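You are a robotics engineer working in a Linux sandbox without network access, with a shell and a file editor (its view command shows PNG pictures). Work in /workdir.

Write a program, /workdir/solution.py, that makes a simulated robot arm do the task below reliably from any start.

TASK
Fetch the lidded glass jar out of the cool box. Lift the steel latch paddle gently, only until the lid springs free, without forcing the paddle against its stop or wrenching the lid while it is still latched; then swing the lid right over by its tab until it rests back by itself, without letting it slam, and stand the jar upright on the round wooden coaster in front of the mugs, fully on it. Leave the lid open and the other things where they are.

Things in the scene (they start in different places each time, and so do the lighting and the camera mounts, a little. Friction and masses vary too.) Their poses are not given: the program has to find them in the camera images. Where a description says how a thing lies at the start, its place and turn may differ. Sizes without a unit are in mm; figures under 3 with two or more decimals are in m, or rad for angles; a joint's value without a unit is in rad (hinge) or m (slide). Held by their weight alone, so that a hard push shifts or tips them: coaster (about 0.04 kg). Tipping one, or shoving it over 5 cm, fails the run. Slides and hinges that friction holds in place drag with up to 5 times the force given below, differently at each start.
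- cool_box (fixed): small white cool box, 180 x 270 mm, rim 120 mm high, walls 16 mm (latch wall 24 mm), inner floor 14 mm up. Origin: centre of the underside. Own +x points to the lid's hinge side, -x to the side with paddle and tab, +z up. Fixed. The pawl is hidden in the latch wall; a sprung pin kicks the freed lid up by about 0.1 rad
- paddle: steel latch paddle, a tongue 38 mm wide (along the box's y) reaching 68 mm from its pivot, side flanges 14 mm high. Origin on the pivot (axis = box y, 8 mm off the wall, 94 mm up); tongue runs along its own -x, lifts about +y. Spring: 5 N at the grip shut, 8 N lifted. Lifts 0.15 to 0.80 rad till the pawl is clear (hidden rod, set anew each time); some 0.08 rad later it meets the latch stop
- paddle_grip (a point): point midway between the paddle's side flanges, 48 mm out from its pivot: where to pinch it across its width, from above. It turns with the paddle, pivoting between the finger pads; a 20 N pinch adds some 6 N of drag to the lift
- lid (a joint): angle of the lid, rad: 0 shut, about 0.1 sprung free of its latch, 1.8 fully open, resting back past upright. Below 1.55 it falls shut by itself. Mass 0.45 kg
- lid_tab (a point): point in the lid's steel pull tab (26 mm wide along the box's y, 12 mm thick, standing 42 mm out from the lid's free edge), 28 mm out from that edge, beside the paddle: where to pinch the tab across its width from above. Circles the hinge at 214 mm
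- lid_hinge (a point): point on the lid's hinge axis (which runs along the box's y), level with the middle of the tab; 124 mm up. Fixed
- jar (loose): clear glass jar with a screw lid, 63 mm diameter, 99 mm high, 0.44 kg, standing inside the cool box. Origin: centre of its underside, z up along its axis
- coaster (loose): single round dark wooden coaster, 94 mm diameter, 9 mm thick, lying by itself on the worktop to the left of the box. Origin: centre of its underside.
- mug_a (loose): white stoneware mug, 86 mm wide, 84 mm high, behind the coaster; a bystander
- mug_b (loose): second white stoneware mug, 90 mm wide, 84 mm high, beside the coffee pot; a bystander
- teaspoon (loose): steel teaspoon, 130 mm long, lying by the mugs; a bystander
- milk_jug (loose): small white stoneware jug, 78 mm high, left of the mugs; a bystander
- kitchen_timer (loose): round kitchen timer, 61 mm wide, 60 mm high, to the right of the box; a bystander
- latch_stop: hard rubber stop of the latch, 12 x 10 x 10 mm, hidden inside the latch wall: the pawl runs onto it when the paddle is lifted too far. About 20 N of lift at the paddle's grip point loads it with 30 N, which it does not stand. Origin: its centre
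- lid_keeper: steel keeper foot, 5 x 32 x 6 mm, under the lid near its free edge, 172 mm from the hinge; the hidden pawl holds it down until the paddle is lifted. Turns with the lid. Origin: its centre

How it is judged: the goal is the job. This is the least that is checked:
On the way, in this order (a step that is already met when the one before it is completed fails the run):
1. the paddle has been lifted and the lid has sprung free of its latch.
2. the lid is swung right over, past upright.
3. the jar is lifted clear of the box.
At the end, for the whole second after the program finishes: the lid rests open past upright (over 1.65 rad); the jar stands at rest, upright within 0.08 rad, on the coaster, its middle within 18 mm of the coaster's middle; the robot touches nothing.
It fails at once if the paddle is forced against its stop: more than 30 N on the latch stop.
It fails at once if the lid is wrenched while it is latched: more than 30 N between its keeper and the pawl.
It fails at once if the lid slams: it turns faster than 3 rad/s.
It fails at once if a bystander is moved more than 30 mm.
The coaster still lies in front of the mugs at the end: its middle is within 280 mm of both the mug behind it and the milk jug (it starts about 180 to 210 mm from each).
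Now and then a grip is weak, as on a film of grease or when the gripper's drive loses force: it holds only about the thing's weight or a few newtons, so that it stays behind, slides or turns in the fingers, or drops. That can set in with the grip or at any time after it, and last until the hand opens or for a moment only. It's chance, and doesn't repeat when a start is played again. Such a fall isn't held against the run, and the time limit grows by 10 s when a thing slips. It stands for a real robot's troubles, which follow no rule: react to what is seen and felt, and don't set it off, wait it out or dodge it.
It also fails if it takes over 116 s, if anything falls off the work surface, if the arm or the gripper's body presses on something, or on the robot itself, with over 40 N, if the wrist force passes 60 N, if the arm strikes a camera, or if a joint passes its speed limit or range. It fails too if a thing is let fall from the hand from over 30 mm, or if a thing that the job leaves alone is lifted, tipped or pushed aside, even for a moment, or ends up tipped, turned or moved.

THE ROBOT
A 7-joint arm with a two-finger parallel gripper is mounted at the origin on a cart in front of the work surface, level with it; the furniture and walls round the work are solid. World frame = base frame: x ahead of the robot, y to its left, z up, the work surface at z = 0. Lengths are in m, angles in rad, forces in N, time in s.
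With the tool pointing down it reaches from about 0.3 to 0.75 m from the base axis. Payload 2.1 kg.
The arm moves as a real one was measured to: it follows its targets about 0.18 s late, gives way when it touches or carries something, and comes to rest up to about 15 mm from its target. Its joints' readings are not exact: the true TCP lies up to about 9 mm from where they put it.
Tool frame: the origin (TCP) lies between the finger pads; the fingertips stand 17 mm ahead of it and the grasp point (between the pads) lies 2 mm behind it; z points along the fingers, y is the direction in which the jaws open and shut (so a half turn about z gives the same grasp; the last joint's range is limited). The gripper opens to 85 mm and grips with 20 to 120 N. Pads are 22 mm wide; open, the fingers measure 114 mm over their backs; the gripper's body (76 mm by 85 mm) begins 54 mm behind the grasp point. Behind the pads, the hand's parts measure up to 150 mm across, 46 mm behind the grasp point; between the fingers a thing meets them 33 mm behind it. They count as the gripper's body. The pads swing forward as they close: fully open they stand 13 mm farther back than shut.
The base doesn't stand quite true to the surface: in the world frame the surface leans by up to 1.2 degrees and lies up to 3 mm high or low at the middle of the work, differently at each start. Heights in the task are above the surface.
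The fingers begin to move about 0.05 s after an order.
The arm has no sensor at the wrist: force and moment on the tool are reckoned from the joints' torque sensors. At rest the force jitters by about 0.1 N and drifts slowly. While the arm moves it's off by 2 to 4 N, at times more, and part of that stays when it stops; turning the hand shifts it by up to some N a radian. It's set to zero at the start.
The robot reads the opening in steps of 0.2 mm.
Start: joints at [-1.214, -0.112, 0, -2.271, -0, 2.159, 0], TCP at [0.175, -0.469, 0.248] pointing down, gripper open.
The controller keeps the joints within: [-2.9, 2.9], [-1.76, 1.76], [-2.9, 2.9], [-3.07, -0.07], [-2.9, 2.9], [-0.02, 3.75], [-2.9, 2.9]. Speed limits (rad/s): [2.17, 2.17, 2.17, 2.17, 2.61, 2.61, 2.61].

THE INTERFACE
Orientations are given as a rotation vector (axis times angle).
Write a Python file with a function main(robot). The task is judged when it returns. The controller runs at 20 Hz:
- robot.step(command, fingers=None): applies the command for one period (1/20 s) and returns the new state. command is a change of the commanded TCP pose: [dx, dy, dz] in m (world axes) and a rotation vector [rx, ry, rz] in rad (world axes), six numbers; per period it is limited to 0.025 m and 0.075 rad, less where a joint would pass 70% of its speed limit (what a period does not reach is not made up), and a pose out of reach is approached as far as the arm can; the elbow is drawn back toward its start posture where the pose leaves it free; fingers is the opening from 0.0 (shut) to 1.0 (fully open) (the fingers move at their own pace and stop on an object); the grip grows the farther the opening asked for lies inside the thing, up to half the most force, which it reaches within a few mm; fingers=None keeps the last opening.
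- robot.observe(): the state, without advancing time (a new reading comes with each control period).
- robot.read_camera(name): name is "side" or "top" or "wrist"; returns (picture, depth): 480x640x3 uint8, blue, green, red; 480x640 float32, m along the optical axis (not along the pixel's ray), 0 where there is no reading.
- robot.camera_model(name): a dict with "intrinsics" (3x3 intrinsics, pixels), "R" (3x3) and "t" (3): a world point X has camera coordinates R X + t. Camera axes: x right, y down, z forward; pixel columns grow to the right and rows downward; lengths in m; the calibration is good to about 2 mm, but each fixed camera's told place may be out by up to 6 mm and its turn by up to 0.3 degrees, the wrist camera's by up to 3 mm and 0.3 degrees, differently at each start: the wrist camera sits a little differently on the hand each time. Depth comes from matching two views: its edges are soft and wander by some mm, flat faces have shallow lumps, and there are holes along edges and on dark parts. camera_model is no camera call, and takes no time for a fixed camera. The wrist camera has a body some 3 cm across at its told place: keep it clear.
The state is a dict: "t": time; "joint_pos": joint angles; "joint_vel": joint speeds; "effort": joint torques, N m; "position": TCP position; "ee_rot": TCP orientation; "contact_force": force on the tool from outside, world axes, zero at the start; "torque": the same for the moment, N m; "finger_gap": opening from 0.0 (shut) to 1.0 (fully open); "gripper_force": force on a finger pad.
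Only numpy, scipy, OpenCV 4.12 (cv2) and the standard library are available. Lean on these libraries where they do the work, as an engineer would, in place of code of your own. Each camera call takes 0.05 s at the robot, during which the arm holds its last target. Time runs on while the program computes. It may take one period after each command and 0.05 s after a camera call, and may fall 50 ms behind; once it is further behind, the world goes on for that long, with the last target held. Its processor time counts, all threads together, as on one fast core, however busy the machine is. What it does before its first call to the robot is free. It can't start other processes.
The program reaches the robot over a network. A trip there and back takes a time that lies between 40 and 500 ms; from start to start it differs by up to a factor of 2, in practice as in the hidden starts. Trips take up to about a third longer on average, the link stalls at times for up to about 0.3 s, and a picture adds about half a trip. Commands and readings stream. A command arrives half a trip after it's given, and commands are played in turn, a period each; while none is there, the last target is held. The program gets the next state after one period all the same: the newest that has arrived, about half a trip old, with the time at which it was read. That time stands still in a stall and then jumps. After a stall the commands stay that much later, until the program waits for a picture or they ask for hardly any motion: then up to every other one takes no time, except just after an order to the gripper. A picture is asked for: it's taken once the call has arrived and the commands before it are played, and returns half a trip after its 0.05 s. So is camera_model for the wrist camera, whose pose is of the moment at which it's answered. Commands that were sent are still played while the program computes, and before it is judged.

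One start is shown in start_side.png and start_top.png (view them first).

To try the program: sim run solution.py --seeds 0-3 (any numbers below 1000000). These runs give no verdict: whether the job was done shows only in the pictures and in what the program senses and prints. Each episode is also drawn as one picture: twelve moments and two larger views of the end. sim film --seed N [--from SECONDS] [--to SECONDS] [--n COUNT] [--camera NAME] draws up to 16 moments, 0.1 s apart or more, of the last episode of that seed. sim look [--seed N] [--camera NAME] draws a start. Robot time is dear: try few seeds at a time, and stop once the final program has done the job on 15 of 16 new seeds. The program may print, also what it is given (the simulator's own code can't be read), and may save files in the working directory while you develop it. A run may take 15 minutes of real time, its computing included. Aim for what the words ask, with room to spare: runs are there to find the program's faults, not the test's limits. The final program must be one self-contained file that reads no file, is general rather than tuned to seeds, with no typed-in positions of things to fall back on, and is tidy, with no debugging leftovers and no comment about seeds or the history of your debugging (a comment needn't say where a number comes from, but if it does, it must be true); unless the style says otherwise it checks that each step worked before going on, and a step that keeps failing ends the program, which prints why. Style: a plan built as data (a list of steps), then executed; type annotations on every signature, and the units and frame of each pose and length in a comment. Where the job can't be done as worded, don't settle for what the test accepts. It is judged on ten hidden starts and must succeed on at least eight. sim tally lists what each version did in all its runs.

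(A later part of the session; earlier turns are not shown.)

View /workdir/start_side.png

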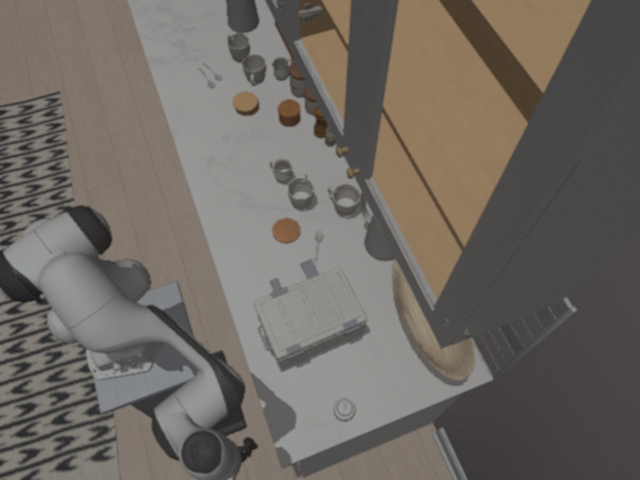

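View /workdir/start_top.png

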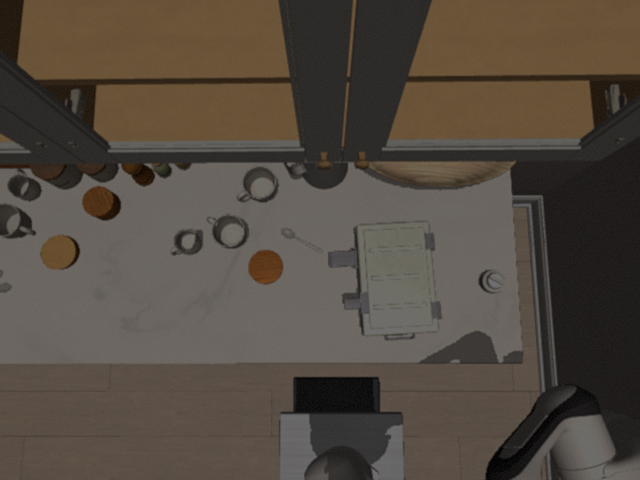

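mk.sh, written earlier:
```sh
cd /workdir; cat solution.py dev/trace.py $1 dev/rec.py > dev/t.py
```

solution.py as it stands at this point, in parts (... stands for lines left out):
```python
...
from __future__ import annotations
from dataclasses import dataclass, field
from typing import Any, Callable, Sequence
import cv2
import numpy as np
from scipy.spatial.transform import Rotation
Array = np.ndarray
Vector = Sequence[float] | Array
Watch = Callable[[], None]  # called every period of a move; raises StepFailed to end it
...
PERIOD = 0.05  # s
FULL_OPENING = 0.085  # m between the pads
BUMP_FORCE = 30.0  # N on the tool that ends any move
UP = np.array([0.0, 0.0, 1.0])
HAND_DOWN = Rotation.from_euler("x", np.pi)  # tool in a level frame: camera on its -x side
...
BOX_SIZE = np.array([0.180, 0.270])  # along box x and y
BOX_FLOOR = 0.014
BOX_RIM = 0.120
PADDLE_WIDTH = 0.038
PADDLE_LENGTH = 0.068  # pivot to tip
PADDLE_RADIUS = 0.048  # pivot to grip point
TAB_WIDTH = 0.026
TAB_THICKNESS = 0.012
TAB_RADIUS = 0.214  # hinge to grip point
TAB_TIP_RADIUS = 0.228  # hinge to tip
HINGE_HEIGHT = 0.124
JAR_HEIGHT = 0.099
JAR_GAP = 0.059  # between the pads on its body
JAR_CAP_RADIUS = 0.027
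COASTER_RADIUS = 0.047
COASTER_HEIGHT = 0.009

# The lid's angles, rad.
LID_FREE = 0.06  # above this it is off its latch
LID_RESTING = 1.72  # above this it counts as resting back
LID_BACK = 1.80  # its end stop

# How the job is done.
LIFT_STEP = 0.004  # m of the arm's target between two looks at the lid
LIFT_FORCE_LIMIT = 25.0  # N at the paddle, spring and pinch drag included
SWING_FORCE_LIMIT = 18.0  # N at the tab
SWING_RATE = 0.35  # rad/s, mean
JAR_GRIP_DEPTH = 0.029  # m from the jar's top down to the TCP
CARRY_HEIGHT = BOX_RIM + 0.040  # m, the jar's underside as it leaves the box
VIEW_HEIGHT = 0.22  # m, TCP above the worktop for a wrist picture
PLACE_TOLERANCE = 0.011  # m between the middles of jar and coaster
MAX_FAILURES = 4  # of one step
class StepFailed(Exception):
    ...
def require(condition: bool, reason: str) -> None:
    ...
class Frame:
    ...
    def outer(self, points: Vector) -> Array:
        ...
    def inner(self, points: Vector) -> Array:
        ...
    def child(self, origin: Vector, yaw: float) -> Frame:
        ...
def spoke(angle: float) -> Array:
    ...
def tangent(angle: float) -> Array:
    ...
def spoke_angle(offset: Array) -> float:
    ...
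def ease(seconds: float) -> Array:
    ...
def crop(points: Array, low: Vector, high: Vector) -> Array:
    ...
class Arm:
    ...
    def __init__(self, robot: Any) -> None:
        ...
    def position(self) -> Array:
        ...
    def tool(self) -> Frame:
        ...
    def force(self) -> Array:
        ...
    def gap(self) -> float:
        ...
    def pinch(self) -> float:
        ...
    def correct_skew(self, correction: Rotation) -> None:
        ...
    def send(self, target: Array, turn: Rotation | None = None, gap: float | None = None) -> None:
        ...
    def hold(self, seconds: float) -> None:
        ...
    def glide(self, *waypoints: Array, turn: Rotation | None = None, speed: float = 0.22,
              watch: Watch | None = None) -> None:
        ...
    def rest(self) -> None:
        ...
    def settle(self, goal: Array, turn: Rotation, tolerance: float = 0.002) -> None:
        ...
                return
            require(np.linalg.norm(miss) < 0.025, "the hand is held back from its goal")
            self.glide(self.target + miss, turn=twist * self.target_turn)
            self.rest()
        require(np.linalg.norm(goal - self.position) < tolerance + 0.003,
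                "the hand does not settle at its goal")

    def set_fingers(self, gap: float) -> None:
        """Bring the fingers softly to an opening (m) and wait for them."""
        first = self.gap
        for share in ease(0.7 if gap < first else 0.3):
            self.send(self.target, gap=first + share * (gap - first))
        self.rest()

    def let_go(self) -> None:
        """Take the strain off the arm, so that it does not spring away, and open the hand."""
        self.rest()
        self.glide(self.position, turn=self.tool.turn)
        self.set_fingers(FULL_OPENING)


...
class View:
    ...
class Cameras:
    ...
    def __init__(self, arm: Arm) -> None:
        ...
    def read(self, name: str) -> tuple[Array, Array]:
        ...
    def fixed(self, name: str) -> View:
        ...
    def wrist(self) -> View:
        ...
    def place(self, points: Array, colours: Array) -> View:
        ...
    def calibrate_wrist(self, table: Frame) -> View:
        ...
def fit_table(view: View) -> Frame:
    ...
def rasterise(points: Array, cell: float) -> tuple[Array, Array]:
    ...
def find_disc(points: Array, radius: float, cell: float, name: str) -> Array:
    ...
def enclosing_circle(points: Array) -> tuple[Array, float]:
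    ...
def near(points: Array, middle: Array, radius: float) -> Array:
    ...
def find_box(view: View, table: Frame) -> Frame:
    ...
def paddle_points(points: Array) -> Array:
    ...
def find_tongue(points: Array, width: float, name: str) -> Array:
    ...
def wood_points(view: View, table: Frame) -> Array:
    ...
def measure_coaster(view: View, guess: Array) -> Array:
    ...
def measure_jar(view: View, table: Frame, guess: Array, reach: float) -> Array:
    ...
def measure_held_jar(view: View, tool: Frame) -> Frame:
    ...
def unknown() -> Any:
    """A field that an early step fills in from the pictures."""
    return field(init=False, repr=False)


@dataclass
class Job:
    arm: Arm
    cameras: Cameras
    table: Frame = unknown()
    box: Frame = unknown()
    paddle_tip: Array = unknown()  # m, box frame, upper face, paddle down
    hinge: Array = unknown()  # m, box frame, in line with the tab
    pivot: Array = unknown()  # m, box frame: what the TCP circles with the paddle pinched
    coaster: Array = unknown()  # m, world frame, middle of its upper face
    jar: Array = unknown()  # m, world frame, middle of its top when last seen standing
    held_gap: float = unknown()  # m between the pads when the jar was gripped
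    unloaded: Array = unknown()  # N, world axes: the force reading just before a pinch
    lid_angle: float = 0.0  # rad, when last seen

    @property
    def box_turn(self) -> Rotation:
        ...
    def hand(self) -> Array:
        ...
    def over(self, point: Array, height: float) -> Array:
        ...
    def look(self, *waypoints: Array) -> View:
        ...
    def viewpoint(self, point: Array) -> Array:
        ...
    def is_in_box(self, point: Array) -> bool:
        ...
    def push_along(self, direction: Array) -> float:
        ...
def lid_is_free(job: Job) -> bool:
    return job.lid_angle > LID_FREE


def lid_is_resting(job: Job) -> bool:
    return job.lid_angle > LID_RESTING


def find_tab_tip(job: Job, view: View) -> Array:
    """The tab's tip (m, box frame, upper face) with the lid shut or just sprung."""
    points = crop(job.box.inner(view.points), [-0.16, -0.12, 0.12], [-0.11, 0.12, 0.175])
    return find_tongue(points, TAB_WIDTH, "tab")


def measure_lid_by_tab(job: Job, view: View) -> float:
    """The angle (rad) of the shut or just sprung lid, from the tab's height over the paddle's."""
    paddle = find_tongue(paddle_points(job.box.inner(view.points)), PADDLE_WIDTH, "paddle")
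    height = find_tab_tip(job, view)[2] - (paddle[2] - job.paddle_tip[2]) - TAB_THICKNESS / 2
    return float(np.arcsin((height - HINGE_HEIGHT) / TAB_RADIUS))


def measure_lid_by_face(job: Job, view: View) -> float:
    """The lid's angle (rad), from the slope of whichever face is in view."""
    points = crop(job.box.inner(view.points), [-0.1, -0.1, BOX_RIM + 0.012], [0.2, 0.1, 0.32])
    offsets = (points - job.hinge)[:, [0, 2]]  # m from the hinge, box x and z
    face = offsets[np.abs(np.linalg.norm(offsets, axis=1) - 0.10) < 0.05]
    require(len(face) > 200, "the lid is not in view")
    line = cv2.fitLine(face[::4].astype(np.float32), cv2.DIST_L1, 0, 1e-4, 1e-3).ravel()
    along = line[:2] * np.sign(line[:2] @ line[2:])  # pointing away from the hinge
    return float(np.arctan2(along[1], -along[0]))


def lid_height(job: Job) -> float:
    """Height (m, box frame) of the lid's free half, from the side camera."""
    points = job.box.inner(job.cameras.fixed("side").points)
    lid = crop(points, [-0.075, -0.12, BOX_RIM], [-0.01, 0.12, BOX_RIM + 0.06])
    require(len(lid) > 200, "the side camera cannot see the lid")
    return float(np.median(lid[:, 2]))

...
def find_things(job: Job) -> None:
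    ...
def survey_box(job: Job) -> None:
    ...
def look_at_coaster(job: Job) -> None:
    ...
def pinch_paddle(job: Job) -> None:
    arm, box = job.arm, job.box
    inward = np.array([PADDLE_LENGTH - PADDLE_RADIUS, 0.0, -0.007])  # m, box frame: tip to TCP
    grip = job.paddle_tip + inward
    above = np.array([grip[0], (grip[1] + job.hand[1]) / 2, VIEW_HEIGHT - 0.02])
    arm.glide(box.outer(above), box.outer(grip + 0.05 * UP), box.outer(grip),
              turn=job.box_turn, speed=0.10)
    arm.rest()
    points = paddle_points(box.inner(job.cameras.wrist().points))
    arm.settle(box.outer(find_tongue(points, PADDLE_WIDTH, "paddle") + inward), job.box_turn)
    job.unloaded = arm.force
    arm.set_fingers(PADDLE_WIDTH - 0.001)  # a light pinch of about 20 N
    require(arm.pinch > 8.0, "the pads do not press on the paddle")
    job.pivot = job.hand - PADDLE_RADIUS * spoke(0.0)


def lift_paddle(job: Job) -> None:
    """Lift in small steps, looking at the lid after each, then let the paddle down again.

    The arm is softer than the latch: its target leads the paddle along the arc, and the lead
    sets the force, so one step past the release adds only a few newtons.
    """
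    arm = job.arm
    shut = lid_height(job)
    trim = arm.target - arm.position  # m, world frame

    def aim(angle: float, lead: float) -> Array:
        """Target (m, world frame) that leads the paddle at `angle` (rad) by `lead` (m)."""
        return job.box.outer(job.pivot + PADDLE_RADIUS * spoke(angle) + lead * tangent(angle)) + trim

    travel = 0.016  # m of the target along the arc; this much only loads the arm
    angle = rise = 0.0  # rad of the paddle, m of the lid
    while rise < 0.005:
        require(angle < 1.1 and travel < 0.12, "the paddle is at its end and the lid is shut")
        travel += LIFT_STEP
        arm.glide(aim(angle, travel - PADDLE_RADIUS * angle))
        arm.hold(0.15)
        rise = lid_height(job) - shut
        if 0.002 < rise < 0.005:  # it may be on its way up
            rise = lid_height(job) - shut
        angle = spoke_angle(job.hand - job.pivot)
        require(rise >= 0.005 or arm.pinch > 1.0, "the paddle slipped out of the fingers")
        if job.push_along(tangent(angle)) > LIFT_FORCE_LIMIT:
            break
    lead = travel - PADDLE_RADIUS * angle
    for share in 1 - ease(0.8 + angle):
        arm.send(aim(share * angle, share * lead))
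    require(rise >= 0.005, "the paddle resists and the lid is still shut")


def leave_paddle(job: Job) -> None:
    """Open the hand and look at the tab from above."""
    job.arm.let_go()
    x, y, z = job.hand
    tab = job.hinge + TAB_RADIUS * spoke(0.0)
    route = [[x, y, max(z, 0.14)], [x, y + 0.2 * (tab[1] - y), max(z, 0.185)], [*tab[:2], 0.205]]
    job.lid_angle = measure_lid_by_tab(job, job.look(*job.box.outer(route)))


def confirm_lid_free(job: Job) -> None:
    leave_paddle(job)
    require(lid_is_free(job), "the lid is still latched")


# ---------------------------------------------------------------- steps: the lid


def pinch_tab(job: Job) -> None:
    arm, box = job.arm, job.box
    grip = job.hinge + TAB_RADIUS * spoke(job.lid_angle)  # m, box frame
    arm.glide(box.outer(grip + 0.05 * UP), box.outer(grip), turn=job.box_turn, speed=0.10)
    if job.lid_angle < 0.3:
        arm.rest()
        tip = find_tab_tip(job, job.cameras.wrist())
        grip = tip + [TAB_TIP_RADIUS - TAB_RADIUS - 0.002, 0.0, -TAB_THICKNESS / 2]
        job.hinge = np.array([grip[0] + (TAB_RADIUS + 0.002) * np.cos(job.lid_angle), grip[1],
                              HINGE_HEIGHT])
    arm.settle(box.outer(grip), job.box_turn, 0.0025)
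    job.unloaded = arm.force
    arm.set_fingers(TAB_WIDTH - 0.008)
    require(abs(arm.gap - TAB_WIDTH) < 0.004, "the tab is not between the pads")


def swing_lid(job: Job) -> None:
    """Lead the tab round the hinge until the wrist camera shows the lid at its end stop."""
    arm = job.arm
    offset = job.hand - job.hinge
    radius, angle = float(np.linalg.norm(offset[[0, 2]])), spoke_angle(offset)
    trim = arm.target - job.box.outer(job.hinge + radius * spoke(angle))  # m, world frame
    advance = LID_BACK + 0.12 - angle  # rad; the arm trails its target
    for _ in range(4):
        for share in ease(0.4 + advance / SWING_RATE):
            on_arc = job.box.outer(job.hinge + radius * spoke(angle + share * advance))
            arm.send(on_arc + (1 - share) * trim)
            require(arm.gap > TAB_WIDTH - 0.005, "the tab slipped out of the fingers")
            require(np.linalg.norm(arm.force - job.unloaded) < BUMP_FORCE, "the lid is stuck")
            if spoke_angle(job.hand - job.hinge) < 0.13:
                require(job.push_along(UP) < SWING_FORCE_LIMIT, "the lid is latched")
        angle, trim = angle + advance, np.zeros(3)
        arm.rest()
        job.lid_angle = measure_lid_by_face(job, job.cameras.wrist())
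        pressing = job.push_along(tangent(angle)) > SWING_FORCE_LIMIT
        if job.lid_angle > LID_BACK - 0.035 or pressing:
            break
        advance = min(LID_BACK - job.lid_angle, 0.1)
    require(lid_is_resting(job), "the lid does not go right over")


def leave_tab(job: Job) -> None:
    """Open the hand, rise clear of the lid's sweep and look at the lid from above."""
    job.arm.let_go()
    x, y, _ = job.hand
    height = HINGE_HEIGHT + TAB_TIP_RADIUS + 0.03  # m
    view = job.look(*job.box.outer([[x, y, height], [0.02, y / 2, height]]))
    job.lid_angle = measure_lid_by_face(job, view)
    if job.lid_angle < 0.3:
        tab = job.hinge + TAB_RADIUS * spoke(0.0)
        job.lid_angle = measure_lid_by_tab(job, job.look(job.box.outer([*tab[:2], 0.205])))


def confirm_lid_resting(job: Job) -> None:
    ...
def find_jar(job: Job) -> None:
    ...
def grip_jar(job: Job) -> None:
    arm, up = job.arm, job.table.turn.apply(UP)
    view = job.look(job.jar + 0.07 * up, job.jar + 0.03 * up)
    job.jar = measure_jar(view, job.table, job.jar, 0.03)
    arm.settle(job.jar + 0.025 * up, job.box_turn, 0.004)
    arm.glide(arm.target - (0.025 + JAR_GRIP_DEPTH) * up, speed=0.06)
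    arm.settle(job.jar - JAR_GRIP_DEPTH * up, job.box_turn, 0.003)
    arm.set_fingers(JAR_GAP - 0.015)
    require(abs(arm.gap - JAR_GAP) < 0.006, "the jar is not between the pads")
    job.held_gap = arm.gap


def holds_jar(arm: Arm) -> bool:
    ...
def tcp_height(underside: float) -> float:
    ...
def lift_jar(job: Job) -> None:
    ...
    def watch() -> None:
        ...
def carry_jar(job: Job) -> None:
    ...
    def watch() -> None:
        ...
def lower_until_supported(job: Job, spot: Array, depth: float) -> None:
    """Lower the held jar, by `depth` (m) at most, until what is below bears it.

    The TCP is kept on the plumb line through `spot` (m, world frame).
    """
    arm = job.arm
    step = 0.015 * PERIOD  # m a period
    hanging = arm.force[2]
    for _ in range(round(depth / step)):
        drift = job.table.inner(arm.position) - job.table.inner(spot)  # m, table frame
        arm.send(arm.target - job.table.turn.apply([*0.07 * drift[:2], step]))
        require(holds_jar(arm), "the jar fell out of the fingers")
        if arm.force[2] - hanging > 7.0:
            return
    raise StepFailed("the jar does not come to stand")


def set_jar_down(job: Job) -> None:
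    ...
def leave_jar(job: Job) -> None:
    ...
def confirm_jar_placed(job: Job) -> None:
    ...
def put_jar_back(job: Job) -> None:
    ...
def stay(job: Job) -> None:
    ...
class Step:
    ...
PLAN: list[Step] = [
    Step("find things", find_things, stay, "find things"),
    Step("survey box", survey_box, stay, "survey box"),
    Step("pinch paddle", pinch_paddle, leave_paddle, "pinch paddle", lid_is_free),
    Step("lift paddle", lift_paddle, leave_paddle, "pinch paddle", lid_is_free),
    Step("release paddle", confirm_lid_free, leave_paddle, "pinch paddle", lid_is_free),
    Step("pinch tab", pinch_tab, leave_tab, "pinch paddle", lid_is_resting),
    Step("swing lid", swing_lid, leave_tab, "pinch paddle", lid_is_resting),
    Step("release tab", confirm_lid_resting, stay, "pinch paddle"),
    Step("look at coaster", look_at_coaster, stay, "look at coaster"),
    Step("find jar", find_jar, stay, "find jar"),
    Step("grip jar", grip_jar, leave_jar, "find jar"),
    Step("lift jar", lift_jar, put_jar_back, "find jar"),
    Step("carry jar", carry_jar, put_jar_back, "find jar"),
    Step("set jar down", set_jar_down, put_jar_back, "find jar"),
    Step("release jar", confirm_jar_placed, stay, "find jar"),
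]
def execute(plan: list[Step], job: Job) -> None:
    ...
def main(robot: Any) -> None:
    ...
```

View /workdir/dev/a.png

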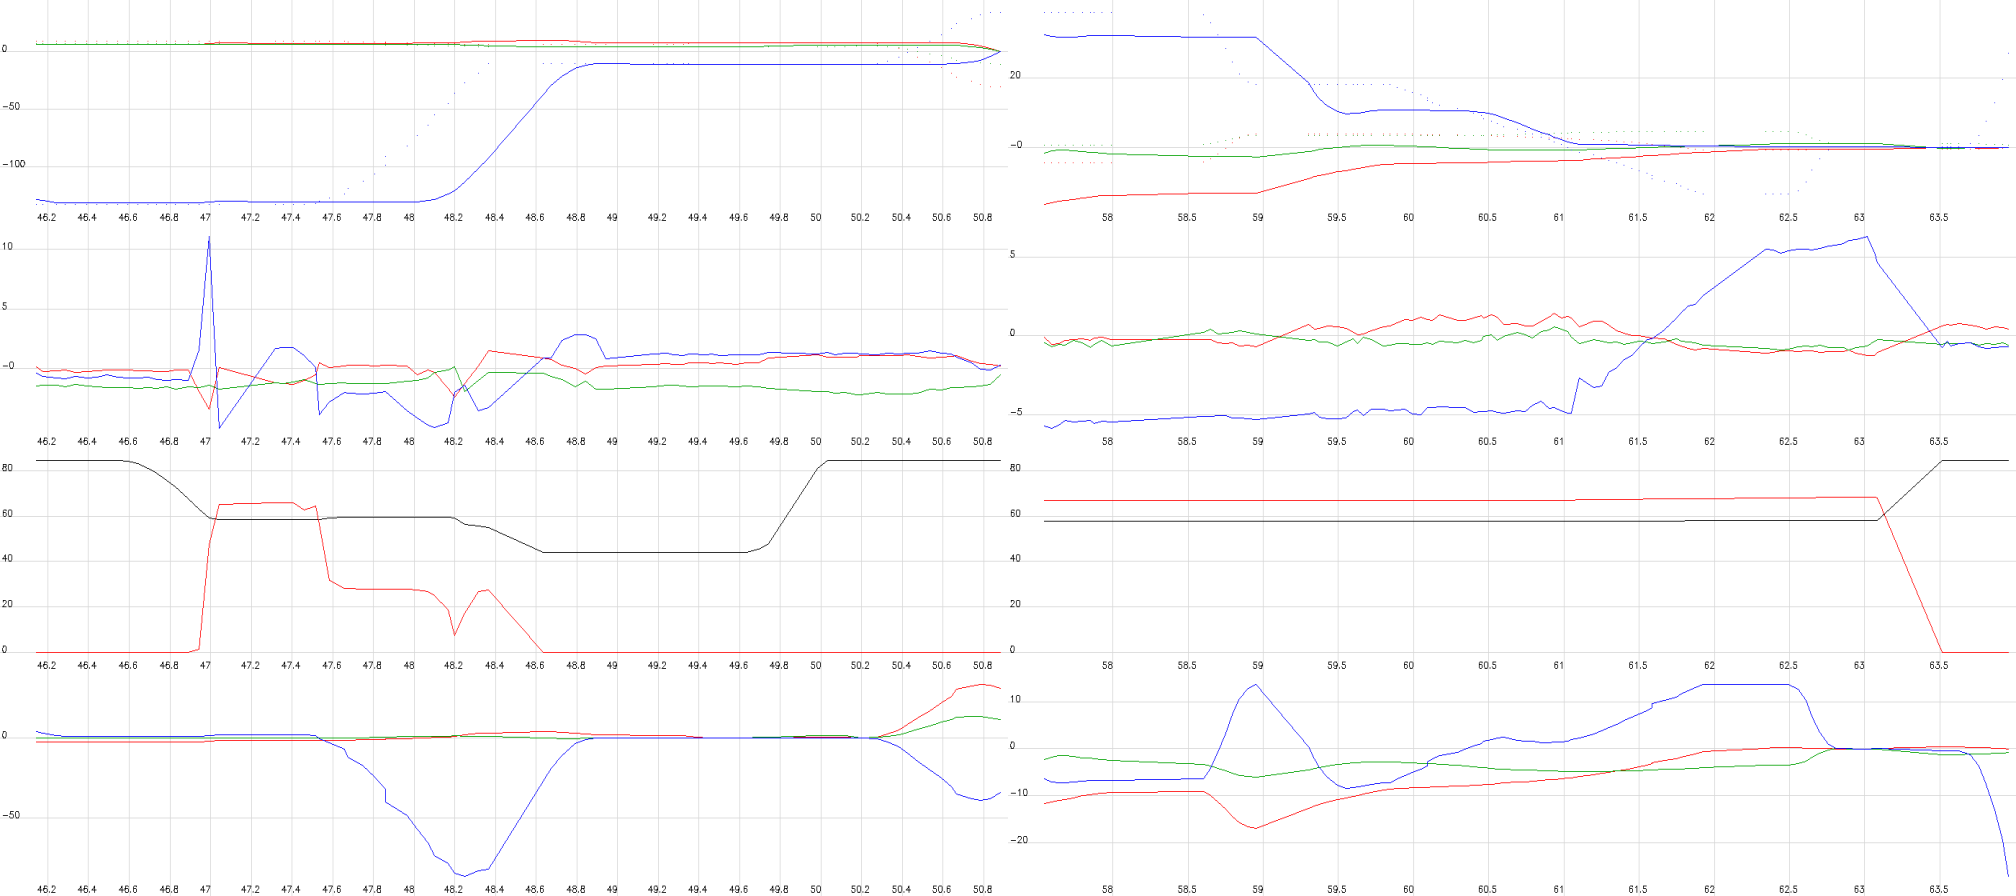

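```bash
cd /workdir; cat > dev/p2.py <<'E'
s=open('/workdir/solution.py').read()
def R(a,b):
    global s
    assert s.count(a)==1,(s.count(a),a)
    s=s.replace(a,b)
def B(a,b,new):
    global s
    i=s.index(a);j=s.index(b,i);s=s[:i]+new+s[j:]
B('def find_tab_tip','def measure_lid_by_face','''def find_tab_tip(job: Job, view: View) -> Array:
    """The tab's tip (m, box frame, upper face) with the lid shut or just sprung."""
    points = crop(job.box.inner(view.points), [-0.16, -0.12, 0.12], [-0.11, 0.12, 0.175])
    beside_paddle = np.abs(points[:, 1] - job.paddle_tip[1]) > PADDLE_WIDTH
    return find_tongue(points[beside_paddle], TAB_WIDTH, "tab")


def look_at_latch(job: Job, *waypoints: Vector) -> None:
    """Go through `waypoints` (m, box frame) to over the tab; see whether the lid is latched.

    A paddle that stays up has its pawl against the side of the keeper, so the lid is free.
    """
    tab = job.hinge + TAB_RADIUS * spoke(0.0)  # m, box frame
    view = job.look(*job.box.outer([*waypoints, [*tab[:2], VIEW_HEIGHT - 0.015]]))
    points = job.box.inner(view.points)
    worktop = crop(points, [-0.22, -0.1, -0.015], [-0.11, 0.1, 0.015])
    paddle = crop(points, job.paddle_tip + [0.0, -0.01, -0.01], job.paddle_tip + [0.05, 0.01, 0.06])
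    require(min(len(worktop), len(paddle)) > 100, "the latch is not in view")
    level = np.median(worktop[:, 2])  # m, box frame
    tab_rise = find_tab_tip(job, view)[2] - level - TAB_THICKNESS / 2 - HINGE_HEIGHT  # m
    paddle_rise = np.median(paddle[:, 2]) - level - job.paddle_tip[2]  # m
    job.lid_angle = float(np.arcsin(tab_rise / TAB_RADIUS))
    job.latched = job.lid_angle < LID_FREE and paddle_rise < 0.005


''')
R("    return job.lid_angle > LID_FREE\n","    return not job.latched\n")
R("    lid_angle: float = 0.0  # rad, when last seen\n","    lid_angle: float = 0.0  # rad, when last seen\n    latched: bool = True\n")
R("    held_gap: float = unknown()  # m between the pads when the jar was gripped\n","    trim: Array = unknown()  # m, world frame: the arm's target less its TCP at that pinch\n")
R("    job.held_gap = arm.gap\n","")
R("    job.pivot = job.hand - PADDLE_RADIUS * spoke(0.0)\n","    job.pivot = job.hand - PADDLE_RADIUS * spoke(0.0)\n    job.trim = arm.target - arm.position\n")
B('def lift_paddle','# ---------------------------------------------------------------- steps: the lid','''def paddle_angle(job: Job) -> float:
    """rad by which the hand has raised the pinched paddle."""
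    return spoke_angle(job.hand - job.pivot)


def paddle_target(job: Job, travel: float) -> Array:
    """The arm's target (m, world frame) at `travel` (m) along the paddle's arc.

    The arm is soft, so the target leads the paddle along the tangent; the lead sets the force.
    """
    angle = paddle_angle(job)
    lead = travel - PADDLE_RADIUS * angle  # m
    point = job.pivot + PADDLE_RADIUS * spoke(angle) + lead * tangent(angle)  # m, box frame
    return job.box.outer(point) + job.trim


def ease_paddle_down(job: Job, travel: float) -> None:
    """Let the paddle back from `travel` (m) as far as it goes without being forced."""
    for _ in range(round((1.5 + 2.0 * paddle_angle(job)) / PERIOD)):
        travel = max(travel - 0.05 * PERIOD, PADDLE_RADIUS * paddle_angle(job) - 0.012)
        job.arm.send(paddle_target(job, travel))
        if paddle_angle(job) < 0.2 and travel < 0.005:
            return


def lift_paddle(job: Job) -> None:
    """Lift in steps of a few newtons at most, and look after each whether the lid has sprung."""
    arm = job.arm
    shut = lid_height(job)  # m
    travel = 0.016  # m of the target along the arc; this much only loads the arm
    sprung = resisting = False
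    while not (sprung or resisting):
        require(paddle_angle(job) < 1.1 and travel < 0.12,
                "the hand is at the end of the paddle's arc and the lid is shut")
        travel += LIFT_STEP
        arm.glide(paddle_target(job, travel))
        arm.hold(0.15)
        rise = lid_height(job) - shut  # m
        if 0.4 * LID_SPRUNG_RISE < rise < LID_SPRUNG_RISE:  # it may be on its way up
            rise = lid_height(job) - shut
        sprung = rise >= LID_SPRUNG_RISE
        require(sprung or arm.pinch > 1.0, "the paddle slipped out of the fingers")
        resisting = job.push_along(tangent(paddle_angle(job))) > LIFT_FORCE_LIMIT
    ease_paddle_down(job, travel)
    require(sprung, "the paddle resists and the lid is still shut")


def leave_paddle(job: Job) -> None:
    """Open the hand, rise clear of the paddle and look at the latch."""
    job.arm.let_go()
    x, y, z = job.hand
    look_at_latch(job, [x, y, max(z, 0.185)])


def confirm_lid_free(job: Job) -> None:
    leave_paddle(job)
    require(lid_is_free(job), "the lid is still latched")


''')
R('''        tab = job.hinge + TAB_RADIUS * spoke(0.0)
        job.lid_angle = measure_lid_by_tab(job, job.look(job.box.outer([*tab[:2], 0.205])))
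''','''        look_at_latch(job)
''')
R("LIFT_STEP = 0.004","LID_SPRUNG_RISE = 0.005  # m by which the lid's free half must rise to count as sprung\nLIFT_STEP = 0.004")
R('''    arm.settle(job.jar + 0.025 * up, job.box_turn, 0.004)
    arm.glide(arm.target - (0.025 + JAR_GRIP_DEPTH) * up, speed=0.06)
    arm.settle(job.jar - JAR_GRIP_DEPTH * up, job.box_turn, 0.003)
''','''    above = arm.target + job.jar + 0.025 * up - arm.position
    arm.glide(above, above - (0.025 + JAR_GRIP_DEPTH) * up, speed=0.06)
    arm.settle(job.jar - JAR_GRIP_DEPTH * up, job.box_turn, 0.003)
''')
R('''    arm = job.arm

    def watch() -> None:
        require(arm.gap > job.held_gap - 0.003, "the jar slides in the fingers")
''','''    arm = job.arm
    gap, pinch = arm.gap, arm.pinch

    def watch() -> None:
        require(arm.gap > gap - 0.003 and arm.pinch > 0.6 * pinch, "the grip on the jar gives way")
''')
R("if arm.force[2] - hanging > 7.0:","if arm.force[2] - hanging > 4.0:  # N, about the jar's weight")
open('/workdir/solution.py','w').write(s)
E
python3 dev/p2.py; rm -rf dev/log_*; sh dev/mk.sh; time sim run dev/t.py --seeds 3,8,9,10
```

```text
seed 3: ran (62.82 s, 0.55 s of it while the program computed)
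  peaks (forces smoothed over 0.04 s; joint_speed as a share of its limit): {'wrist_N': 16.64, 'joint_speed': 0.33}
  printed:
    [  0.4] find things      dt= 0.4 lid=0.000 gap=84.9 pinch=0 Fmax=0 [ 337. -356.  256.] coaster [0.5146 0.2451 0.0114] [-0.351  0.029  0.009]
    [  4.3] survey box       dt= 3.9 lid=0.000 gap=84.9 pinch=0 Fmax=4 [-139.   -3.  221.] [ 0.511 -0.105  0.001] [ 0.018 -0.014 -1.477] [0.024 0.007 0.   ] [-0.0707 -0.0227 -0.1257] [-0.1657  0.063   0.098 ] [ 0.0921 -0.0511  0.124 ]
    [  9.4] pinch paddle     dt= 5.0 lid=0.000 gap=37.4 pinch=22 Fmax=6 [-145.   66.   92.] 
    [ 20.9] lift paddle      dt=11.5 lid=0.000 gap=37.4 pinch=27 Fmax=18 [-142.   65.  112.] 
    [ 24.5] release paddle   dt= 3.6 lid=0.086 gap=84.9 pinch=0 Fmax=11 [-122.  -46.  204.] 
    [ 29.0] pinch tab        dt= 4.5 lid=0.086 gap=24.8 pinch=62 Fmax=4 [-126.  -52.  140.] 
       face 1.794 hand 1.841 [-3.1  5.3  2.7]
    [ 35.5] swing lid        dt= 6.5 lid=1.794 gap=24.8 pinch=65 Fmax=10 [147. -60. 332.] 
       face 1.778 hand 1.316 [ 0.5 -1.9 -1.1]
    [ 39.1] release tab      dt= 3.6 lid=1.778 gap=84.9 pinch=0 Fmax=7 [ 22. -23. 383.] 
    [ 41.9] look at coaster  dt= 2.8 lid=1.778 gap=84.9 pinch=0 Fmax=4 [-288.   31.  220.] coaster [0.5193 0.2508 0.0134] [-0.354  0.042  0.011]
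    [ 44.2] find jar         dt= 2.3 lid=1.778 gap=84.9 pinch=0 Fmax=4 [ 19.   2. 244.] jar [ 0.5057 -0.1029  0.1149] [-0.003 -0.003  0.113]
    [ 49.1] grip jar         dt= 5.0 lid=1.778 gap=58.2 pinch=68 Fmax=4 [-4.  0. 87.] jar [ 0.5069 -0.1005  0.1146] [-0.005 -0.001  0.113]
       held [-2.1  0.  72.9] [ 0.   -0.01  0.  ]
    [ 51.2] lift jar         dt= 2.1 lid=1.778 gap=58.1 pinch=67 Fmax=8 [ -4.  -1. 226.] 
    [ 54.7] carry jar        dt= 3.5 lid=1.778 gap=58.1 pinch=67 Fmax=8 [-351.   33.  115.] 
       held [-1.7  0.  72.9] [ 0.    -0.009  0.   ]
    [ 57.5] set jar down     dt= 2.8 lid=1.778 gap=58.1 pinch=68 Fmax=7 [-352.   43.   84.] 
    [ 61.3] release jar      dt= 3.8 lid=1.778 gap=84.9 pinch=0 Fmax=4 [-293.   51.  219.] coaster [0.5191 0.2511 0.0136] [-0.354  0.042  0.011]jar [0.5197 0.2461 0.1124] [-0.349  0.044  0.11 ]
    61.3 s: the jar stands on the coaster and the lid is open.
    LOG 8998 end t 61.35
seed 8: ran (66.21 s, 0.38 s of it while the program computed)
  peaks (forces smoothed over 0.04 s; joint_speed as a share of its limit): {'wrist_N': 14.95, 'joint_speed': 0.38}
  printed:
    [  0.7] find things      dt= 0.7 lid=0.000 gap=84.9 pinch=0 Fmax=0 [ 430. -258.  242.] coaster [0.4103 0.2472 0.0128] [-0.306 -0.091  0.009]
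    [  4.9] survey box       dt= 4.3 lid=0.000 gap=84.9 pinch=0 Fmax=4 [-141.    1.  218.] [ 0.471 -0.068  0.006] [-0.009  0.007 -1.622] [ 0.027  0.017 -0.   ] [-0.0707 -0.0238 -0.1257] [-0.1648  0.0641  0.098 ] [ 0.0924 -0.0499  0.124 ]
    [ 11.6] pinch paddle     dt= 6.7 lid=0.000 gap=37.4 pinch=24 Fmax=8 [-146.   66.   91.] 
    [ 21.6] lift paddle      dt=10.0 lid=0.000 gap=37.4 pinch=26 Fmax=17 [-145.   66.  103.] 
    [ 25.6] release paddle   dt= 4.0 lid=0.083 gap=84.9 pinch=0 Fmax=12 [-120.  -43.  204.] 
    [ 30.5] pinch tab        dt= 4.9 lid=0.083 gap=24.8 pinch=62 Fmax=6 [-126.  -51.  140.] 
       face 1.793 hand 1.842 [-3.8  6.9  5. ]
    [ 37.1] swing lid        dt= 6.6 lid=1.793 gap=24.8 pinch=67 Fmax=11 [148. -60. 333.] 
       face 1.784 hand 1.324 [-0.8  2.7 -0.2]
    [ 41.1] release tab      dt= 4.0 lid=1.784 gap=84.9 pinch=0 Fmax=9 [ 25. -26. 381.] 
    [ 43.8] look at coaster  dt= 2.7 lid=1.784 gap=84.9 pinch=0 Fmax=4 [-253.  -70.  219.] coaster [0.4136 0.2508 0.0159] [-0.316 -0.074  0.01 ]
    [ 46.2] find jar         dt= 2.4 lid=1.784 gap=84.9 pinch=0 Fmax=5 [ 15.  -2. 248.] jar [ 0.465  -0.0854  0.1197] [ 0.017 -0.006  0.114]
    [ 51.7] grip jar         dt= 5.5 lid=1.784 gap=59.0 pinch=66 Fmax=17 [15. -2. 85.] jar [ 0.4675 -0.0833  0.1193] [ 0.015 -0.004  0.113]
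       held [-1.2  0.  71.1] [ 0.    -0.008  0.   ]
    [ 54.0] lift jar         dt= 2.3 lid=1.784 gap=59.0 pinch=65 Fmax=7 [ 12.  -3. 225.] 
    [ 57.2] carry jar        dt= 3.3 lid=1.784 gap=59.0 pinch=65 Fmax=6 [-312.  -82.  116.] 
       held [-1.1  0.  71.1] [ 0.    -0.005  0.   ]
    [ 60.4] set jar down     dt= 3.2 lid=1.784 gap=59.0 pinch=66 Fmax=7 [-316.  -73.   80.] 
    [ 64.7] release jar      dt= 4.3 lid=1.784 gap=84.9 pinch=0 Fmax=4 [-258.  -65.  219.] coaster [0.4153 0.2516 0.0161] [-0.317 -0.072  0.01 ]jar [0.4179 0.2483 0.1147] [-0.313 -0.07   0.109]
    64.7 s: the jar stands on the coaster and the lid is open.
    LOG 371 end t 64.7833
seed 9: ran (57.81 s, 0.41 s of it while the program computed)
  peaks (forces smoothed over 0.04 s; joint_speed as a share of its limit): {'wrist_N': 15.45, 'joint_speed': 0.34}
  printed:
    [  0.4] find things      dt= 0.4 lid=0.000 gap=84.9 pinch=0 Fmax=0 [ 299. -365.  239.] coaster [0.3961 0.2221 0.0112] [-0.374 -0.088  0.009]
    [  4.1] survey box       dt= 3.6 lid=0.000 gap=84.9 pinch=0 Fmax=4 [-147.    1.  218.] [ 0.513 -0.15   0.006] [-0.015  0.005 -1.45 ] [ 0.023  0.009 -0.   ] [-0.0707 -0.0217 -0.1257] [-0.1652  0.0562  0.0982] [ 0.092  -0.0587  0.124 ]
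    [ 10.3] pinch paddle     dt= 6.2 lid=0.000 gap=37.6 pinch=26 Fmax=7 [-148.   58.   91.] 
    [ 16.9] lift paddle      dt= 6.7 lid=0.000 gap=37.6 pinch=27 Fmax=17 [-147.   58.  101.] 
    [ 20.6] release paddle   dt= 3.7 lid=0.094 gap=84.9 pinch=0 Fmax=6 [-123.  -52.  204.] 
    [ 24.8] pinch tab        dt= 4.2 lid=0.094 gap=24.8 pinch=62 Fmax=3 [-125.  -59.  142.] 
       face 1.799 hand 1.839 [-3.7  4.5  5.3]
    [ 31.3] swing lid        dt= 6.5 lid=1.799 gap=25.0 pinch=67 Fmax=10 [147. -67. 333.] 
       face 1.791 hand 1.314 [ 0.4 -1.  -2.6]
    [ 34.7] release tab      dt= 3.5 lid=1.791 gap=84.9 pinch=0 Fmax=8 [ 22. -26. 383.] 
    [ 37.5] look at coaster  dt= 2.8 lid=1.791 gap=84.9 pinch=0 Fmax=4 [-323.  -65.  219.] coaster [0.3913 0.2207 0.0147] [-0.382 -0.077  0.009]
    [ 40.0] find jar         dt= 2.5 lid=1.791 gap=84.9 pinch=0 Fmax=3 [ 16.  -1. 249.] jar [ 0.5434 -0.1576  0.12  ] [0.012 0.028 0.114]
    [ 44.9] grip jar         dt= 4.8 lid=1.791 gap=58.4 pinch=69 Fmax=6 [13. 31. 87.] jar [ 0.5456 -0.1565  0.1203] [0.011 0.03  0.114]
       held [-2.   0.  71.7] [ 0.    -0.008  0.   ]
    [ 46.9] lift jar         dt= 2.0 lid=1.791 gap=58.4 pinch=68 Fmax=8 [ 13.  30. 226.] 
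    [ 50.3] carry jar        dt= 3.4 lid=1.791 gap=58.4 pinch=68 Fmax=7 [-384.  -80.  118.] 
       held [-2.1  0.  71.7] [ 0.    -0.009  0.   ]
    [ 52.8] set jar down     dt= 2.4 lid=1.791 gap=58.4 pinch=69 Fmax=6 [-381.  -76.   81.] 
    [ 56.3] release jar      dt= 3.5 lid=1.791 gap=84.9 pinch=0 Fmax=5 [-322.  -70.  218.] coaster [0.3929 0.2234 0.0149] [-0.385 -0.075  0.01 ]jar [0.3953 0.2178 0.1139] [-0.378 -0.074  0.109]
    56.3 s: the jar stands on the coaster and the lid is open.
    LOG 535 end t 56.3917
seed 10: ran (64.25 s, 0.41 s of it while the program computed)
  peaks (forces smoothed over 0.04 s; joint_speed as a share of its limit): {'wrist_N': 20.12, 'joint_speed': 0.36}
  printed:
    [  0.5] find things      dt= 0.5 lid=0.000 gap=84.9 pinch=0 Fmax=0 [ 399. -286.  257.] coaster [0.5178 0.2894 0.0052] [-0.372  0.023  0.009]
    [  4.5] survey box       dt= 4.0 lid=0.000 gap=84.9 pinch=0 Fmax=3 [-147.   -6.  209.] [ 0.476 -0.089  0.004] [-0.004  0.023 -1.622] [ 0.03   0.011 -0.   ] [-0.0707 -0.0244 -0.1257] [-0.166   0.0625  0.0983] [ 0.0916 -0.0519  0.124 ]
    [ 10.1] pinch paddle     dt= 5.7 lid=0.000 gap=37.6 pinch=24 Fmax=9 [-144.   65.   91.] 
    [ 23.4] lift paddle      dt=13.2 lid=0.000 gap=37.4 pinch=28 Fmax=20 [-143.   65.  100.] 
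    [ 27.1] release paddle   dt= 3.7 lid=0.114 gap=84.9 pinch=0 Fmax=7 [-123.  -46.  204.] 
    [ 30.2] pinch tab        dt= 3.1 lid=0.114 gap=24.8 pinch=62 Fmax=4 [-123.  -52.  148.] 
       face 1.79 hand 1.834 [-3.6  4.6  8.9]
    [ 36.5] swing lid        dt= 6.4 lid=1.790 gap=24.8 pinch=74 Fmax=12 [146. -62. 334.] 
       face 1.785 hand 1.323 [-1.6  0.  -0.4]
    [ 40.0] release tab      dt= 3.5 lid=1.785 gap=84.9 pinch=0 Fmax=11 [ 25. -25. 381.] 
    [ 43.0] look at coaster  dt= 2.9 lid=1.785 gap=84.9 pinch=0 Fmax=3 [-318.   17.  220.] coaster [0.5202 0.2825 0.0172] [-0.373  0.025  0.01 ]
    [ 45.4] find jar         dt= 2.4 lid=1.785 gap=84.9 pinch=0 Fmax=3 [ 19.   9. 247.] jar [ 0.4493 -0.0968  0.119 ] [ 0.008 -0.028  0.115]
    [ 49.8] grip jar         dt= 4.4 lid=1.785 gap=58.4 pinch=69 Fmax=24 [  7. -25.  88.] jar [ 0.4516 -0.0948  0.1184] [ 0.006 -0.026  0.114]
       held [-2.8  0.  72.7] [ 0.    -0.017  0.   ]
    [ 52.0] lift jar         dt= 2.2 lid=1.785 gap=58.4 pinch=68 Fmax=7 [  6. -26. 226.] 
    [ 55.6] carry jar        dt= 3.6 lid=1.785 gap=58.4 pinch=68 Fmax=6 [-369.   17.  115.] 
       held [-2.7  0.  72.7] [ 0.    -0.013  0.   ]
    [ 58.7] set jar down     dt= 3.1 lid=1.785 gap=58.4 pinch=68 Fmax=5 [-372.   27.   83.] 
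    [ 62.8] release jar      dt= 4.1 lid=1.785 gap=84.9 pinch=0 Fmax=3 [-314.   34.  219.] coaster [0.5195 0.2829 0.0178] [-0.374  0.024  0.01 ]jar [0.5248 0.2791 0.1167] [-0.371  0.028  0.109]
    62.8 s: the jar stands on the coaster and the lid is open.
    LOG 9627 end t 62.8167
seed 3 drawn, picture: /workdir/pics/film_19_3.png
seed 8 drawn, picture: /workdir/pics/film_19_8.png
seed 9 drawn, picture: /workdir/pics/film_19_9.png
seed 10 drawn, picture: /workdir/pics/film_19_10.png
4 run

real	2m1.728s
user	0m0.031s
sys	0m0.000s
```

```bash
cd /workdir; cat > dev/p3.py <<'E'
s=open('/workdir/solution.py').read()
def R(a,b):
    global s
    assert s.count(a)==1,(s.count(a),a)
    s=s.replace(a,b)
def B(a,b,new):
    global s
    i=s.index(a);j=s.index(b,i);s=s[:i]+new+s[j:]
B('    def set_fingers','    def let_go','''    def move_fingers(self, times: Vector, gaps: Vector) -> None:
        """Pass through the openings `gaps` (m) at `times` (s from now) and wait for the fingers."""
        times, gaps = [0.0, *times], [self.gap, *gaps]
        for period in range(1, round(times[-1] / PERIOD) + 1):
            self.send(self.target, gap=float(np.interp(period * PERIOD, times, gaps)))
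        self.rest()

    def close_on(self, width: float, squeeze: float) -> None:
        """Meet a thing of `width` (m) slowly, then ask for `squeeze` (m) less than its width."""
        self.move_fingers([0.3, 0.8, 0.9], [width + 0.007, width - 0.001, width - squeeze])

''')
R("self.set_fingers(FULL_OPENING)","self.move_fingers([0.15, 0.35], [self.gap + 0.004, FULL_OPENING])")
R("arm.set_fingers(PADDLE_WIDTH - 0.001)","arm.close_on(PADDLE_WIDTH, 0.001)")
R("arm.set_fingers(TAB_WIDTH - 0.008)","arm.close_on(TAB_WIDTH, 0.008)")
R("arm.set_fingers(JAR_GAP - 0.015)","arm.close_on(JAR_GAP, 0.015)")
R("JAR_CAP_RADIUS = 0.027","JAR_CAP_RADIUS = 0.028")
open('/workdir/solution.py','w').write(s)
E
python3 dev/p3.py
cat > dev/inj.py <<'E'

# dev only: fake a lost grip by opening the fingers behind the program's back
_cur={'step':None,'job':None};_done=set()
def _w2(st):
    def act(job):
        _cur.update(step=st.name,job=job)
        try: st.act(job)
        finally:_cur['step']=None
    return _dc.replace(st,act=act)
PLAN=[_w2(s) for s in PLAN]
_send=Arm.send;_inj={'n':0,'gap':None}
def _s2(self,target,turn=None,gap=None):
    j=_cur['job'];st=_cur['step']
    if gap is not None:_inj['gap']=gap
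    if st in FAULTS and st not in _done and FAULTS[st](j):
        _done.add(st);_inj['n']=10;print('   INJECT',st,self.state['t'],j.hand.round(3))
    if _inj['n']>0:
        _inj['n']-=1;gap=_inj['gap']+(0.022 if _inj['n'] else 0)
    _send(self,target,turn,gap)
Arm.send=_s2
E
(cat dev/inj.py; echo "FAULTS={'lift paddle':lambda j:paddle_angle(j)>.08,'carry jar':lambda j:j.hand[0]<-.2}") > dev/f1.py
(cat dev/inj.py; echo "FAULTS={'swing lid':lambda j:spoke_angle(j.hand-j.hinge)>.7}") > dev/f2.py
(cat dev/inj.py; echo "FAULTS={'swing lid':lambda j:spoke_angle(j.hand-j.hinge)>1.22,'lift jar':lambda j:j.hand[2]>.12}") > dev/f3.py
rm -rf dev/log_*
for i in 1 2 3; do sh dev/mk.sh dev/f$i.py; cp dev/t.py dev/t$i.py; sim run dev/t$i.py --seeds $((10+i)); done
```

```text
seed 11: ran (91.9 s, 0.54 s of it while the program computed)
  peaks (forces smoothed over 0.04 s; joint_speed as a share of its limit): {'wrist_N': 14.59, 'joint_speed': 0.42}
  printed:
    [  0.6] find things      dt= 0.6 lid=0.000 gap=84.9 pinch=0 Fmax=0 [ 400. -158.  254.] coaster [ 4.507e-01  3.259e-01 -2.000e-04] [-0.442 -0.158  0.009]
    [  4.7] survey box       dt= 4.0 lid=0.000 gap=84.9 pinch=0 Fmax=4 [-141.    0.  211.] [ 0.455 -0.145  0.004] [-1.000e-03 -9.000e-03 -1.857e+00] [0.027 0.015 0.   ] [-0.0707 -0.0216 -0.1257] [-0.1647  0.0702  0.0972] [ 0.0927 -0.043   0.124 ]
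    [ 10.8] pinch paddle     dt= 6.1 lid=0.000 gap=37.4 pinch=24 Fmax=9 [-144.   73.   89.] 
       INJECT lift paddle 16.6917 [-0.144  0.073  0.095]
    [ 17.5] lift paddle      dt= 6.7 lid=0.000 gap=59.0 pinch=0 Fmax=14 [-141.   84.  129.] 
    17.5 s: 'lift paddle' failed: the paddle slipped out of the fingers
    [ 27.5] pinch paddle     dt= 5.9 lid=0.015 gap=37.4 pinch=23 Fmax=7 [-147.   73.   92.] 
    [ 42.3] lift paddle      dt=14.8 lid=0.015 gap=37.4 pinch=25 Fmax=14 [-139.   73.  119.] 
    [ 46.5] release paddle   dt= 4.2 lid=0.082 gap=84.9 pinch=0 Fmax=10 [-121.  -37.  204.] 
    [ 51.7] pinch tab        dt= 5.2 lid=0.082 gap=24.8 pinch=63 Fmax=2 [-125.  -44.  139.] 
       face 1.766 hand 1.829 [1.1 6.9 4.9]
    [ 58.6] swing lid        dt= 6.9 lid=1.766 gap=24.8 pinch=73 Fmax=9 [145. -52. 330.] 
       face 1.755 hand 1.315 [-2.   0.2  1.5]
    [ 62.6] release tab      dt= 4.0 lid=1.755 gap=84.9 pinch=0 Fmax=9 [ 24. -27. 379.] 
    [ 66.3] look at coaster  dt= 3.7 lid=1.755 gap=84.9 pinch=0 Fmax=4 [-386. -142.  220.] coaster [0.4616 0.3283 0.0114] [-0.456 -0.128  0.01 ]
    [ 69.6] find jar         dt= 3.2 lid=1.755 gap=84.9 pinch=0 Fmax=3 [ 16.  -3. 249.] jar [ 0.4974 -0.157   0.1171] [-0.     0.044  0.113]
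    [ 74.8] grip jar         dt= 5.2 lid=1.755 gap=58.7 pinch=64 Fmax=5 [-3. 48. 87.] jar [ 0.4993 -0.1546  0.1163] [-0.003  0.046  0.112]
       held [-0.1  0.  74.5] [ 0.    -0.017  0.   ]
    [ 77.1] lift jar         dt= 2.4 lid=1.755 gap=58.7 pinch=65 Fmax=5 [ -4.  46. 226.] 
       INJECT carry jar 79.25 [-0.208 -0.024  0.227]
    [ 80.2] carry jar        dt= 3.1 lid=1.755 gap=44.6 pinch=0 Fmax=5 [-379. -108.  158.] 
    80.2 s: 'carry jar' failed: the jar fell out of the fingers
    [ 85.7] find jar         dt= 2.2 lid=1.755 gap=84.9 pinch=0 Fmax=3 [-318.  -98.  218.] jar [0.4585 0.2447 0.1618] [-0.374 -0.106  0.16 ]
    85.7 s: 'find jar' failed: the jar's top is not in view
    [ 87.3] find jar         dt= 1.1 lid=1.755 gap=84.9 pinch=0 Fmax=2 [-318.  -98.  218.] jar [0.4585 0.2447 0.1618] [-0.374 -0.106  0.16 ]
    87.3 s: 'find jar' failed: the jar's top is not in view
    [ 88.8] find jar         dt= 1.0 lid=1.755 gap=84.9 pinch=0 Fmax=2 [-318.  -98.  218.] jar [0.4585 0.2447 0.1618] [-0.374 -0.106  0.16 ]
    88.8 s: 'find jar' failed: the jar's top is not in view
    [ 90.3] find jar         dt= 1.0 lid=1.755 gap=84.9 pinch=0 Fmax=2 [-318.  -98.  218.] jar [0.4585 0.2447 0.1618] [-0.374 -0.106  0.16 ]
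    90.3 s: 'find jar' failed: the jar's top is not in view
    Giving up: 'find jar' failed 4 times.
    LOG 948 end t 90.35
seed 11 drawn, picture: /workdir/pics/film_20_11.png
1 run
seed 12: ran (78.77 s, 0.41 s of it while the program computed)
  peaks (forces smoothed over 0.04 s; joint_speed as a share of its limit): {'wrist_N': 14.83, 'joint_speed': 0.37}
  printed:
    [  0.4] find things      dt= 0.4 lid=0.000 gap=84.9 pinch=0 Fmax=0 [ 429. -238.  247.] coaster [0.5482 0.3012 0.013 ] [-0.387  0.018  0.009]
    [  4.7] survey box       dt= 4.2 lid=0.000 gap=84.9 pinch=0 Fmax=4 [-145.   -2.  218.] [ 0.475 -0.086  0.008] [ 0.009 -0.018 -1.682] [0.029 0.004 0.   ] [-0.0707 -0.0228 -0.1257] [-0.1655  0.0633  0.0977] [ 0.0926 -0.0507  0.124 ]
    [ 10.6] pinch paddle     dt= 5.9 lid=0.000 gap=37.4 pinch=23 Fmax=9 [-144.   65.   90.] 
    [ 18.8] lift paddle      dt= 8.2 lid=0.000 gap=37.4 pinch=26 Fmax=15 [-144.   65.   99.] 
    [ 22.7] release paddle   dt= 3.9 lid=0.091 gap=84.9 pinch=0 Fmax=11 [-119.  -44.  204.] 
    [ 27.5] pinch tab        dt= 4.8 lid=0.091 gap=24.8 pinch=63 Fmax=4 [-124.  -52.  141.] 
       INJECT swing lid 30.5833 [-0.07  -0.053  0.263]
    [ 31.7] swing lid        dt= 4.1 lid=0.091 gap=18.3 pinch=0 Fmax=9 [ 35. -50. 329.] 
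    31.7 s: 'swing lid' failed: the tab slipped out of the fingers
       face 0.086 hand 1.315 [-1.5 -0.1 -0.2]
    [ 41.6] pinch tab        dt= 3.5 lid=0.109 gap=24.7 pinch=63 Fmax=6 [-125.  -52.  147.] 
       face 1.792 hand 1.845 [-4.4  5.2  7.7]
    [ 48.3] swing lid        dt= 6.7 lid=1.792 gap=24.7 pinch=65 Fmax=12 [150. -59. 337.] 
       face 1.787 hand 1.316 [-2.2  1.3  0. ]
    [ 52.2] release tab      dt= 3.9 lid=1.787 gap=84.9 pinch=0 Fmax=10 [ 24. -27. 378.] 
    [ 55.3] look at coaster  dt= 3.1 lid=1.787 gap=84.9 pinch=0 Fmax=3 [-331.   27.  219.] coaster [0.5549 0.3003 0.017 ] [-0.393  0.037  0.01 ]
    [ 57.8] find jar         dt= 2.5 lid=1.787 gap=84.9 pinch=0 Fmax=4 [ 20.   8. 249.] jar [ 0.4543 -0.0872  0.1217] [ 0.004 -0.018  0.114]
    [ 63.2] grip jar         dt= 5.4 lid=1.787 gap=58.7 pinch=63 Fmax=10 [  3. -16.  86.] jar [ 0.4551 -0.0855  0.1209] [ 0.002 -0.018  0.113]
       held [-0.9  0.  72.9] [ 0.    -0.007  0.   ]
    [ 65.4] lift jar         dt= 2.2 lid=1.787 gap=58.5 pinch=65 Fmax=6 [  4. -17. 226.] 
    [ 69.1] carry jar        dt= 3.7 lid=1.787 gap=58.5 pinch=65 Fmax=6 [-388.   29.  115.] 
       held [-0.6  0.  72.9] [ 0.    -0.006  0.   ]
    [ 72.6] set jar down     dt= 3.5 lid=1.787 gap=58.5 pinch=66 Fmax=7 [-392.   39.   82.] 
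    [ 77.3] release jar      dt= 4.7 lid=1.787 gap=84.9 pinch=0 Fmax=4 [-334.   46.  219.] coaster [0.5537 0.3016 0.0173] [-0.394  0.036  0.01 ]jar [0.5575 0.2996 0.1158] [-0.392  0.042  0.109]
    77.3 s: the jar stands on the coaster and the lid is open.
    LOG 34 end t 77.3167
seed 12 drawn, picture: /workdir/pics/film_21_12.png
1 run
seed 13: ran (37.3 s, 0.33 s of it while the program computed)
  peaks (forces smoothed over 0.04 s; joint_speed as a share of its limit): {'wrist_N': 16.42, 'joint_speed': 0.39}
  printed:
    [  0.4] find things      dt= 0.4 lid=0.000 gap=84.9 pinch=0 Fmax=0 [ 438. -215.  251.] coaster [0.4853 0.2754 0.0092] [-0.357 -0.079  0.009]
    [  4.3] survey box       dt= 3.9 lid=0.000 gap=84.9 pinch=0 Fmax=5 [-145.   -0.  213.] [ 0.48  -0.096  0.006] [-1.000e-03  1.000e-02 -1.763e+00] [ 0.024  0.009 -0.   ] [-0.0707 -0.0212 -0.1257] [-0.1657  0.06    0.0983] [ 0.0917 -0.0548  0.124 ]
    [ 10.5] pinch paddle     dt= 6.2 lid=0.000 gap=37.6 pinch=25 Fmax=7 [-147.   61.   91.] 
    [ 18.8] lift paddle      dt= 8.3 lid=0.000 gap=37.4 pinch=24 Fmax=18 [-147.   61.  100.] 
    [ 22.6] release paddle   dt= 3.8 lid=0.099 gap=84.9 pinch=0 Fmax=7 [-120.  -48.  204.] 
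    [ 27.4] pinch tab        dt= 4.9 lid=0.099 gap=24.8 pinch=64 Fmax=5 [-126.  -56.  144.] 
       INJECT swing lid 31.3167 [ 0.018 -0.059  0.327]
    [ 32.2] swing lid        dt= 4.8 lid=0.099 gap=18.0 pinch=0 Fmax=10 [111. -61. 337.] 
    32.2 s: 'swing lid' failed: the tab slipped out of the fingers
    Giving up: no recovery from 'swing lid': the lid is not in view
    LOG 8630 end t 35.85
seed 13 drawn, picture: /workdir/pics/film_22_13.png
1 run
```

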